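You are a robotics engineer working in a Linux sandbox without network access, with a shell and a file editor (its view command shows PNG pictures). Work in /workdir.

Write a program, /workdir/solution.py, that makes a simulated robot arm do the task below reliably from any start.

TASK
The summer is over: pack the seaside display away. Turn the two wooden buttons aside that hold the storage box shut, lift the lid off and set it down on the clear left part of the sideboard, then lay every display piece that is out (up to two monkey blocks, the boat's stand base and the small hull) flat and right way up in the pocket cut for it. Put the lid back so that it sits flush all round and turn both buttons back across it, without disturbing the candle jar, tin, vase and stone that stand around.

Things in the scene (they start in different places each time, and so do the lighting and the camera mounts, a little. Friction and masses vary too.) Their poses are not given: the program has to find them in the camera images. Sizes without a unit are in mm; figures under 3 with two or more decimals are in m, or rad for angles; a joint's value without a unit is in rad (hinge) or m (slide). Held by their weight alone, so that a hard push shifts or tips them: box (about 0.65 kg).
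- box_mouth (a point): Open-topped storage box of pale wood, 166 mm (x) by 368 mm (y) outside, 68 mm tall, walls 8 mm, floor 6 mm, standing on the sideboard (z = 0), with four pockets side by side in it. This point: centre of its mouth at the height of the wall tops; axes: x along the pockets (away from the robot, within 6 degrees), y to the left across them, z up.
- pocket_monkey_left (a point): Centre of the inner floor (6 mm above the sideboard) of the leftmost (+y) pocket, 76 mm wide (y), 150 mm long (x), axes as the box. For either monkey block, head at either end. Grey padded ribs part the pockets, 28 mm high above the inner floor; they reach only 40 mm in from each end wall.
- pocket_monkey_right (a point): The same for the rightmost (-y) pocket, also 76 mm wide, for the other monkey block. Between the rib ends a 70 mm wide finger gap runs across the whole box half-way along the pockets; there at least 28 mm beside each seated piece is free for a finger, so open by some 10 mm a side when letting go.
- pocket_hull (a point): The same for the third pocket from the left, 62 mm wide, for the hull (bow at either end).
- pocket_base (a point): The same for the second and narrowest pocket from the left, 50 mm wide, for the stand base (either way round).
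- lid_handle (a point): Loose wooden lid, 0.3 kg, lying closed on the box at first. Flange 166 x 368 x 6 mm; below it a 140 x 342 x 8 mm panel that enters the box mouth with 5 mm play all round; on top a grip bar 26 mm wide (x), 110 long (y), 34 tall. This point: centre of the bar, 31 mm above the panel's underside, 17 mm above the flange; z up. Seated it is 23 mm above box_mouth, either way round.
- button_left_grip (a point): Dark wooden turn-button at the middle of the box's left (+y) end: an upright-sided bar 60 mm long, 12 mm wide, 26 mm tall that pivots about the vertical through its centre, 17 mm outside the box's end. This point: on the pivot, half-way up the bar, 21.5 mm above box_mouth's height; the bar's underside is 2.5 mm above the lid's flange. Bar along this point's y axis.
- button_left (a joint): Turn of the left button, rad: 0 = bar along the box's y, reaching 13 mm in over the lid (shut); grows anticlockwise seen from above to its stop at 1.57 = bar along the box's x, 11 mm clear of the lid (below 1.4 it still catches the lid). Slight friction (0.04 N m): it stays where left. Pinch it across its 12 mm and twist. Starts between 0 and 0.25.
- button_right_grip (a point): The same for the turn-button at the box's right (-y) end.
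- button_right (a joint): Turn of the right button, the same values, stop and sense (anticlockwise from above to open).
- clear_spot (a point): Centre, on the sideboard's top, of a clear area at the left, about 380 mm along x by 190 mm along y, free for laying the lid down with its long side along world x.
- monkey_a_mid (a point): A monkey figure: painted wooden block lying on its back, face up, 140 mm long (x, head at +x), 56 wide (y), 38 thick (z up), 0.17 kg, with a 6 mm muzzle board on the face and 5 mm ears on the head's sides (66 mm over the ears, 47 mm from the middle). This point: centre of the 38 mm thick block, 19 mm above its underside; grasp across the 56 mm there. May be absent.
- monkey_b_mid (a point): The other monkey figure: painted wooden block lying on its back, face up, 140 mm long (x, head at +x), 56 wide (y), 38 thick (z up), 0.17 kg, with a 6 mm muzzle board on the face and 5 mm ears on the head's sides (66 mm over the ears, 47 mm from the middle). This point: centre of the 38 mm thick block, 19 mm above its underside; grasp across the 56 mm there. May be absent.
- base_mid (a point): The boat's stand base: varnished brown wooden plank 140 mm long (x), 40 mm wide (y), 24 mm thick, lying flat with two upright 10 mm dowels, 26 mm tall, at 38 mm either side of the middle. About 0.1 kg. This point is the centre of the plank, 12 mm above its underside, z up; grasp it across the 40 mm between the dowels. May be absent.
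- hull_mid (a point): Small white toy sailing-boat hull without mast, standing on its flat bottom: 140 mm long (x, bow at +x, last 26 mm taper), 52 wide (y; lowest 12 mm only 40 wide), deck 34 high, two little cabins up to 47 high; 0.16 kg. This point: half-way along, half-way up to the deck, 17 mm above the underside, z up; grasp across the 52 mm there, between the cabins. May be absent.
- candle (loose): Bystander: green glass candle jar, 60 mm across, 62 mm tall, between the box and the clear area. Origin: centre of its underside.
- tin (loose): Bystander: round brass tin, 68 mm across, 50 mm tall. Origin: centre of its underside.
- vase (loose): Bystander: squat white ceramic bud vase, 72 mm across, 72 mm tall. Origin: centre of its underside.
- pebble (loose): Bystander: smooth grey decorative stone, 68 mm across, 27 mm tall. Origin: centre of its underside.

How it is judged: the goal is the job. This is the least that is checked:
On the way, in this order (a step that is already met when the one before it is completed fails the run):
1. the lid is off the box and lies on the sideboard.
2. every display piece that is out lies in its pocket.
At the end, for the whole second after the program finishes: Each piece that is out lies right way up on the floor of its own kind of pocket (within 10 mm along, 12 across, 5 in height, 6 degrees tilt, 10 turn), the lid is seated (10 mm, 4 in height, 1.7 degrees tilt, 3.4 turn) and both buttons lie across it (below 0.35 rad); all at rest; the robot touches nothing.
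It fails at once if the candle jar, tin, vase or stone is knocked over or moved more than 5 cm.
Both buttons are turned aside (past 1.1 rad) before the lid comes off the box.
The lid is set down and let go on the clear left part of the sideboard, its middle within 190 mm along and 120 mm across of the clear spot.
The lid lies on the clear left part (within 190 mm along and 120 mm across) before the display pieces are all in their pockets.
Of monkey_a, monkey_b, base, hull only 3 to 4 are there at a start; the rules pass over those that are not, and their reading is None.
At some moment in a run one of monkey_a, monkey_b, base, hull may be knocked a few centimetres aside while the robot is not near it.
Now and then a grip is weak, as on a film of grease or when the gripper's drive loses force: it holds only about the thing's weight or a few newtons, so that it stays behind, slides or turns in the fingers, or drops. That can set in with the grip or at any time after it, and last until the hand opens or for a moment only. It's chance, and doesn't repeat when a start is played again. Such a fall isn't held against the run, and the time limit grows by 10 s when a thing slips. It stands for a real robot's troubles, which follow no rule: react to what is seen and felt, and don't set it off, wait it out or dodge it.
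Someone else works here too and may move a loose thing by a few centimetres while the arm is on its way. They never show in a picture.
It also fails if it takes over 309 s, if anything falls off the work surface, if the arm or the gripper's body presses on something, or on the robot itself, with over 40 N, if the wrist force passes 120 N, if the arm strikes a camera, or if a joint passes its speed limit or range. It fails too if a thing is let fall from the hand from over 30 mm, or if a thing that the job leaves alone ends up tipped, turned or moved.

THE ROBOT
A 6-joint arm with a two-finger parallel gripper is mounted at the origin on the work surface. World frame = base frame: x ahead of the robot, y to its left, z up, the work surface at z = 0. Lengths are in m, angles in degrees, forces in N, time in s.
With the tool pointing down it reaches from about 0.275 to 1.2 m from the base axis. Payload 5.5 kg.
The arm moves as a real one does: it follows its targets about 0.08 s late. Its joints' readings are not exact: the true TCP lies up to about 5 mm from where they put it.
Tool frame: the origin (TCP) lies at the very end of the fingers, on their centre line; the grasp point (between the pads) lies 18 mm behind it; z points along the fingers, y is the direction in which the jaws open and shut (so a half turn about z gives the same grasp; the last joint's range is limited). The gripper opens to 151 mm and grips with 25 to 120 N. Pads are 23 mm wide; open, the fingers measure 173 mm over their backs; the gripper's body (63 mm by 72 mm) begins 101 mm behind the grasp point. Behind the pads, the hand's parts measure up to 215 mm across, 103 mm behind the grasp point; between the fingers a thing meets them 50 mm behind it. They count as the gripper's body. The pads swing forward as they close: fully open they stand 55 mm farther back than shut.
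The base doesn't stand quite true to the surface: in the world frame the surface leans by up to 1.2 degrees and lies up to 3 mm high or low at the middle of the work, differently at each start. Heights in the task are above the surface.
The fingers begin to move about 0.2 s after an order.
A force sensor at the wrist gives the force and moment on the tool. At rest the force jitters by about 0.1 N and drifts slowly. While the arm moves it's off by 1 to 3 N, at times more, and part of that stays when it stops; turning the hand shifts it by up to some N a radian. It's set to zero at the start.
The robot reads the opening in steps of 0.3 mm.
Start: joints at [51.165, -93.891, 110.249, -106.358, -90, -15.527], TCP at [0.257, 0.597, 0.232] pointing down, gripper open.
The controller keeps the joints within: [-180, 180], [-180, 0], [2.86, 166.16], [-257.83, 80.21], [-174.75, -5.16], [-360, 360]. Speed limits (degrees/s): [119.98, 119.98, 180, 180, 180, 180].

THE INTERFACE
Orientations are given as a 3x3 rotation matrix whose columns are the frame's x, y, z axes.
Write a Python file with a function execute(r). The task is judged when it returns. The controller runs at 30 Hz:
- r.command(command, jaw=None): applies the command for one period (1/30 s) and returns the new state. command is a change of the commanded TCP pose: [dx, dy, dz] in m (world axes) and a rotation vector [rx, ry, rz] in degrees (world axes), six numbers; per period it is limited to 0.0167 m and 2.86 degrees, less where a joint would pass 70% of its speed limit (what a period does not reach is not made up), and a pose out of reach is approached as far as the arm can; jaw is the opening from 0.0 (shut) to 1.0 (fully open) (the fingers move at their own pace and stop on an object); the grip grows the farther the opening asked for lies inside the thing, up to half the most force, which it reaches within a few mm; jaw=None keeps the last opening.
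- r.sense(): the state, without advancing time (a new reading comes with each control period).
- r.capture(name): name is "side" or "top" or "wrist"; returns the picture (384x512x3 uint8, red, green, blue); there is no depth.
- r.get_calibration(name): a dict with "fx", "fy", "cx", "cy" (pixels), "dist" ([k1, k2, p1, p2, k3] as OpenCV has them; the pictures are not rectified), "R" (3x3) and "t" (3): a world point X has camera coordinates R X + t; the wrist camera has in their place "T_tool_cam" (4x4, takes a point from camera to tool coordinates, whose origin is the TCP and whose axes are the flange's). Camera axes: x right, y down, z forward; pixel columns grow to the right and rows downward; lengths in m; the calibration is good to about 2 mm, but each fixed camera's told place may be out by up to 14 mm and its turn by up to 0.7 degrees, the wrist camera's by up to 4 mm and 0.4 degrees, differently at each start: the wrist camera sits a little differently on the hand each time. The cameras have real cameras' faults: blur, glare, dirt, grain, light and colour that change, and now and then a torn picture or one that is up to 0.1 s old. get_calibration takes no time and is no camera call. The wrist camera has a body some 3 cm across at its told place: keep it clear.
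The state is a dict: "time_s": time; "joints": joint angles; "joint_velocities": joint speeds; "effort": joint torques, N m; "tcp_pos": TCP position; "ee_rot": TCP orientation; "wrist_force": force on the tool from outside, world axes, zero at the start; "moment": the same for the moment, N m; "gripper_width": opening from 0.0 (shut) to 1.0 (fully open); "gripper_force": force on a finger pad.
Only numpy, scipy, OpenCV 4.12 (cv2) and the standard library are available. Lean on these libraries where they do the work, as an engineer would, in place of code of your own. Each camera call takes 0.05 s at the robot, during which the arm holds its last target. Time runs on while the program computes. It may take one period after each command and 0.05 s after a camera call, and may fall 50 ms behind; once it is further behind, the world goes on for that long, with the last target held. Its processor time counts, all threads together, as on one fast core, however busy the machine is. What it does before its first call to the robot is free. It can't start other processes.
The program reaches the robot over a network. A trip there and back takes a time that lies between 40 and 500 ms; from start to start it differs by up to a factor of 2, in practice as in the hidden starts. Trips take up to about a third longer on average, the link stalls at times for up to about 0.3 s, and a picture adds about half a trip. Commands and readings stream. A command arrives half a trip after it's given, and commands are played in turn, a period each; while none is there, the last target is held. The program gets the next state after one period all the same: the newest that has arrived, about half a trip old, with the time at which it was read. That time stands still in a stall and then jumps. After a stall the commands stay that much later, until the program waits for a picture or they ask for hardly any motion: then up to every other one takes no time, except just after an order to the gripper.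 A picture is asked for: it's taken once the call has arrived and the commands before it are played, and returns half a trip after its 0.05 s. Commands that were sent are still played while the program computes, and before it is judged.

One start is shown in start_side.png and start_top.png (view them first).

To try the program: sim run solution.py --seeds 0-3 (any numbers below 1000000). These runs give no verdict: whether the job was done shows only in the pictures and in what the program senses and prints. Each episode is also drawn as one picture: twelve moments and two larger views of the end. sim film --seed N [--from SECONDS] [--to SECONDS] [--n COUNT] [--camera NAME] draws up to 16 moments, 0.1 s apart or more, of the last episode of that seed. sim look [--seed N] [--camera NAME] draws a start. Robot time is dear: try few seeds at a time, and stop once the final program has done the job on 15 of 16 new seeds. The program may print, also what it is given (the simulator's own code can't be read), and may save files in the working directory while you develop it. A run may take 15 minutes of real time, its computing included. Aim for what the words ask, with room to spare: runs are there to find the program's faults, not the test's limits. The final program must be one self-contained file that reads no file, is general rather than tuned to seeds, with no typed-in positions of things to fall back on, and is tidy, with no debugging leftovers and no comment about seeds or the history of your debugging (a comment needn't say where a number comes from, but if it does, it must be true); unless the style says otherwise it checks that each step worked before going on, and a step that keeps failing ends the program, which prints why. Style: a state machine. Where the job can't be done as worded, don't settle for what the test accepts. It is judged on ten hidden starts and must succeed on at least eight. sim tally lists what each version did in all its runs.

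View /workdir/start_side.png

View /workdir/start_top.png

```bash
cd /workdir; ls -la; sim --help; sim run --help; sim look --help; sim film --help; nproc; python3 -V
```

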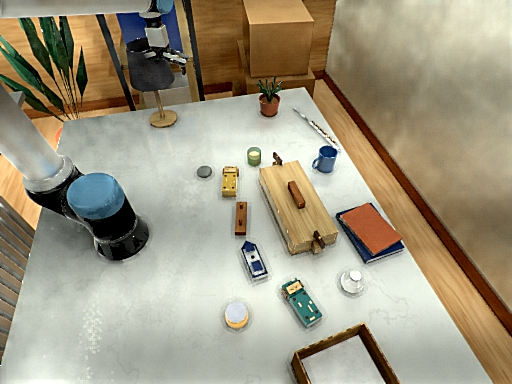

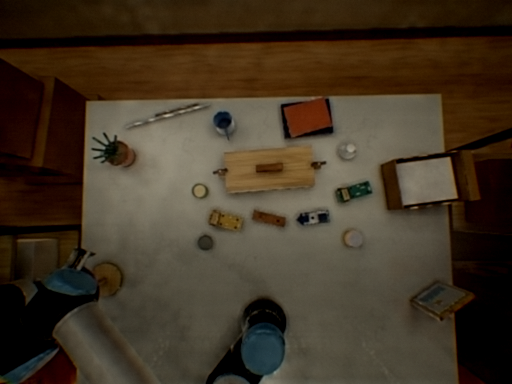

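```text
total 532
drwxr-xr-x  3 agent agent   4096 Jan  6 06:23 .
drwxr-xr-x 23 root  root    4096 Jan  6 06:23 ..
drwxr-xr-x  2 agent agent   4096 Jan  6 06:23 pics
-rw-r--r--  1 agent agent 325496 Jan  1  1970 start_side.png
-rw-r--r--  1 agent agent 204458 Jan  1  1970 start_top.png
usage: sim [-h] {run,look,film,tally} ...

positional arguments:
  {run,look,film,tally}

options:
  -h, --help            show this help message and exit
usage: sim run [-h] [--seeds SEEDS] [--film] program

positional arguments:
  program

options:
  -h, --help     show this help message and exit
  --seeds SEEDS
  --film
usage: sim look [-h] [--seed SEED] [--camera CAMERA]

options:
  -h, --help       show this help message and exit
  --seed SEED
  --camera CAMERA
usage: sim film [-h] [--seed SEED] [--from START] [--to STOP] [--n N]
                [--camera CAMERA]

options:
  -h, --help       show this help message and exit
  --seed SEED
  --from START
  --to STOP
  --n N
  --camera CAMERA
4
Python 3.13.15
```

```bash
cd /workdir; ls pics; for s in 1 2 3; do sim look --seed $s; done; sim look --seed 0 --camera wrist; ls -R . ; sim tally; python3 -c "import cv2,scipy,numpy;print(cv2.__version__,scipy.__version__,numpy.__version__)"; pip list 2>/dev/null
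```

```text
picture: /workdir/pics/look_1.png
picture: /workdir/pics/look_2.png
picture: /workdir/pics/look_3.png
picture: /workdir/pics/look_4.png
.:
pics
start_side.png
start_top.png

./pics:
look_1.png
look_2.png
look_3.png
look_4.png
no runs yet
4.12.0 1.16.1 2.3.5
```

View /workdir/pics/look_1.png

View /workdir/pics/look_2.png

View /workdir/pics/look_3.png

View /workdir/pics/look_4.png

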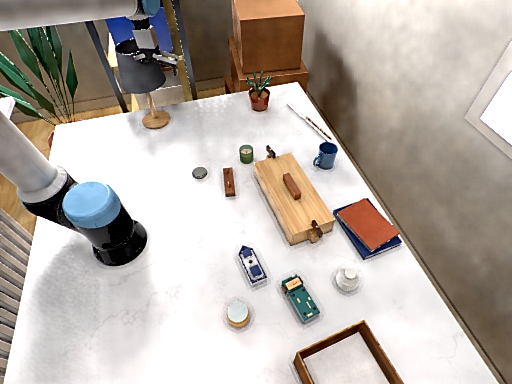

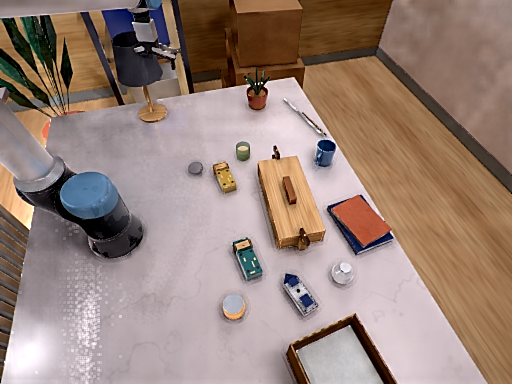

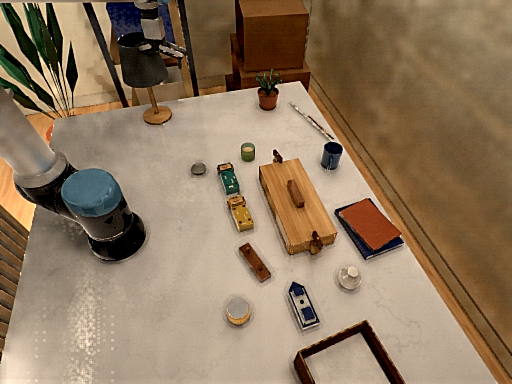

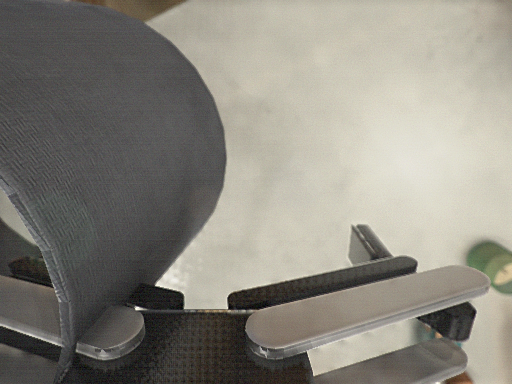

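```bash
cd /workdir; mkdir -p dev data; cat > dev/p0.py <<'E'
import numpy as np, cv2, pickle, time
np.set_printoptions(precision=4,suppress=True)
def execute(r):
    s=r.sense(); print(s)
    cal={n:r.get_calibration(n) for n in ('side','top','wrist')}
    for n in cal: print(n,cal[n])
    im={}
    for n in cal:
        im[n]=r.capture(n); print(r.sense()['time_s'])
    for i in range(8): print(r.command([0]*6)['time_s'])
    pickle.dump((cal,im,s),open('data/p0.pkl','wb'))
E
sim run dev/p0.py --seeds 0; ls data pics
```

```text
seed 0: ran (1.98 s)
  peaks (forces smoothed over 0.04 s; joint_speed as a share of its limit): {'wrist_N': 0.04, 'joint_speed': 0.0}
  printed:
    {'time_s': 0.0, 'joints': array([  51.1651,  -93.8906,  110.2487, -106.3581,  -90.0001,  -15.5273]), 'joint_velocities': array([ 0.0574, -0.0231, -0.1064, -0.0251, -0.0736, -0.0251]), 'effort': array([ -0.018 , -41.1888, -47.132 ,  -4.5215,  -0.012 ,   0.0014]), 'tcp_pos': array([0.2572, 0.597 , 0.232 ]), 'ee_rot': array([[ 0.3957,  0.9184,  0.    ],
           [ 0.9184, -0.3957, -0.    ],
           [ 0.    ,  0.    , -1.    ]]), 'wrist_force': array([0., 0., 0.]), 'moment': array([-0.    , -0.0005,  0.0003]), 'gripper_force': 0.0, 'gripper_width': 0.9995888594164458}
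    side {'fx': 312.56, 'fy': 312.12, 'cx': 259.212, 'cy': 193.892, 'dist': array([-0.0551,  0.0623, -0.0006,  0.0009, -0.0206]), 'R': array([[ 0.9678, -0.2517, -0.0052],
           [-0.1956, -0.7388, -0.6449],
           [ 0.1585,  0.6251, -0.7643]]), 't': array([-0.5106,  0.1484,  1.1189])}
    top {'fx': 279.75466666666665, 'fy': 279.584, 'cx': 256.57733333333334, 'cy': 195.42533333333333, 'dist': array([0., 0., 0., 0., 0.]), 'R': array([[-0.013 , -0.9999, -0.0095],
           [-0.9979,  0.0136, -0.0635],
           [ 0.0636,  0.0087, -0.9979]]), 't': array([-0.0024,  0.5379,  1.1932])}
    wrist {'fx': 314.77600000000007, 'fy': 314.29600000000005, 'cx': 253.988, 'cy': 188.924, 'dist': array([-0.0539,  0.0594, -0.0003,  0.0005, -0.0197]), 'T_tool_cam': array([[-0.0009, -0.9434, -0.3315,  0.0898],
           [ 1.    , -0.0009, -0.    ,  0.0206],
           [-0.0003, -0.3315,  0.9434, -0.2225],
           [ 0.    ,  0.    ,  0.    ,  1.    ]])}
    0.1
    0.225
    0.3583
    0.3917
    0.425
    0.4583
    0.4917
    0.525
    0.5583
    0.5917
    0.625
seed 0 drawn, picture: /workdir/pics/film_1_0.png
1 run
data:
p0.pkl

pics:
film_1_0.png
look_1.png
look_2.png
look_3.png
look_4.png
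```

```bash
cd /workdir; cat > dev/p1.py <<'E'
import numpy as np, cv2, pickle, time
from scipy.spatial.transform import Rotation as Rot
np.set_printoptions(precision=4,suppress=True,linewidth=200)
def down(yaw):
    c,s=np.cos(np.radians(yaw)),np.sin(np.radians(yaw))
    return np.array([[c,s,0],[s,-c,0],[0,0,-1.]])
class A:
    def __init__(s,r):
        s.r=r; s.s=r.sense(); s.p=s.s['tcp_pos'].copy(); s.yaw=np.degrees(np.arctan2(s.s['ee_rot'][1,0],s.s['ee_rot'][0,0])); s.log=[]; s.shots=[]
    def cmd(s,c,jaw=None):
        s.s=s.r.command(c,jaw); s.log.append(s.s)
    def move(s,p,yaw,v=.25,w=60,jaw=None):
        p=np.array(p,float); d=p-s.p; dy=yaw-s.yaw
        T=max(np.linalg.norm(d)/v*1.5,abs(dy)/w*1.3,.4); n=int(T*30)+1
        u=np.linspace(0,1,n+1); u=u*u*(3-2*u)
        for k in np.diff(u): s.cmd([*(d*k),0,0,dy*k],jaw)
        s.p=p; s.yaw=yaw
    def wait(s,t,jaw=None):
        for i in range(int(t*30)): s.cmd([0]*6,jaw)
    def shot(s,name='wrist'):
        s.wait(.3); im=s.r.capture(name); s.s=s.r.sense(); s.shots.append((name,im,s.s))
        print(len(s.shots)-1,name,'%.2f'%s.s['time_s'],s.s['tcp_pos']-s.p,Rot.from_matrix(s.s['ee_rot']@down(s.yaw).T).as_rotvec(degrees=True),s.s['wrist_force'],s.s['gripper_width'])
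def execute(r):
    a=A(r); cal={n:r.get_calibration(n) for n in ('side','top','wrist')}
    a.shot('top'); a.shot('side')
    a.move([.45,.42,.25],0); a.shot()
    a.move([.6,0,.25],0); a.shot()
    a.move([.6,0,.15],0); a.shot()
    a.wait(1.5,0.0); a.shot()
    a.wait(1.,0.25); a.shot()
    a.wait(1.,0.5); a.shot()
    a.move([.43,.15,.12],0); a.shot()
    a.move([.43,-.05,.12],0); a.shot()
    a.move([.43,-.22,.12],0); a.shot()
    a.move([.53,-.38,.12],0); a.shot()
    a.move([.62,-.25,.15],-90); a.shot()
    a.move([.62,0,.2],-90); a.shot()
    a.move([.62,.15,.15],-90); a.shot()
    a.move([.62,0,.2],-180); a.shot()
    a.shot('side')
    pickle.dump((cal,a.shots,a.log),open('data/p1.pkl','wb'))
E
sim run dev/p1.py --seeds 0
cat > dev/mont.py <<'E'
import numpy as np, cv2
def mont(ims,fn,cols=3,scale=1.0):
    ims=[cv2.resize(i,None,fx=scale,fy=scale,interpolation=cv2.INTER_CUBIC) if scale!=1 else i for i in ims]
    h=max(i.shape[0] for i in ims); w=max(i.shape[1] for i in ims)
    rows=(len(ims)+cols-1)//cols
    o=np.zeros((rows*h,cols*w,3),np.uint8)
    for k,i in enumerate(ims):
        if i.ndim==2: i=np.dstack([i]*3)
        o[k//cols*h:k//cols*h+i.shape[0],k%cols*w:k%cols*w+i.shape[1]]=i
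    cv2.imwrite(fn,o[...,::-1])
E
cd dev; python3 -c "
import pickle;from mont import *
c,s,l=pickle.load(open('../data/p1.pkl','rb'))
mont([x[1] for x in s[2:8]],'../pics/a.png');mont([x[1] for x in s[8:]],'../pics/b.png')"
```

```text
seed 0: ran (28.66 s)
  peaks (forces smoothed over 0.04 s; joint_speed as a share of its limit): {'wrist_N': 2.02, 'joint_speed': 0.44}
  printed:
    0 top 0.43 [0. 0. 0.] [ 0.0001 -0.0003 -0.0001] [-0.045   0.0691 -0.0227] 0.9995888594164458
    1 side 0.86 [-0.  0.  0.] [ 0.     -0.0003 -0.0001] [-0.0101 -0.1738  0.0852] 0.9995888594164458
    2 wrist 2.89 [ 0. -0. -0.] [-0.0003 -0.     -0.0005] [ 0.9156 -0.8942 -0.145 ] 0.9995888594164458
    3 wrist 6.03 [ 0. -0. -0.] [-0.0002 -0.     -0.0005] [ 0.9302 -0.6943 -0.0138] 0.9995888594164458
    4 wrist 7.09 [-0.  0. -0.] [ 0.0001  0.0007 -0.0002] [ 0.4956 -0.5383 -0.1407] 0.9995888594164458
    5 wrist 9.03 [0. 0. 0.] [-0.0003 -0.0001 -0.0001] [ 0.7553 -0.6333  0.0581] -0.0
    6 wrist 10.47 [-0.  0. -0.] [-0.0002  0.0001 -0.0001] [ 0.7811 -0.5769  0.1371] 0.2507559681697613
    7 wrist 11.91 [0. 0. 0.] [-0.0003 -0.0003 -0.0001] [ 0.5667 -0.7097  0.1585] 0.4997944297082229
    8 wrist 13.74 [-0.  0.  0.] [-0.0003 -0.0005  0.0006] [ 0.7403 -0.6795  0.054 ] 0.4997944297082229
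    9 wrist 15.40 [-0. -0. -0.] [-0.0001  0.     -0.0011] [ 0.622 -0.753  0.149] 0.4997944297082229
    10 wrist 16.87 [-0. -0. -0.] [ 0.0003  0.0003 -0.001 ] [ 0.9231 -0.4818 -0.1339] 0.4997944297082229
    11 wrist 18.43 [ 0. -0. -0.] [ 0.0003  0.0002 -0.0001] [ 0.835  -0.6899  0.0119] 0.4997944297082229
    12 wrist 20.83 [ 0.  0. -0.] [-0.      0.0004  0.0002] [ 0.206  -2.1729  0.2015] 0.4997944297082229
    13 wrist 22.80 [0. 0. 0.] [-0.0002  0.0001  0.0006] [ 0.1419 -1.999  -0.034 ] 0.4997944297082229
    14 wrist 24.40 [-0.  0.  0.] [-0.0001  0.0003  0.0001] [ 0.0484 -2.0962 -0.2321] 0.4997944297082229
    15 wrist 26.80 [-0. -0. -0.] [ 0.0003  0.0004 -0.0002] [-1.4955 -1.3886 -0.0617] 0.4997944297082229
    16 side 27.33 [0. 0. 0.] [ 0.0004  0.     -0.    ] [-1.5301 -1.2109 -0.0217] 0.4997944297082229
seed 0 drawn, picture: /workdir/pics/film_2_0.png
1 run
```

View /workdir/pics/a.png

View /workdir/pics/b.png

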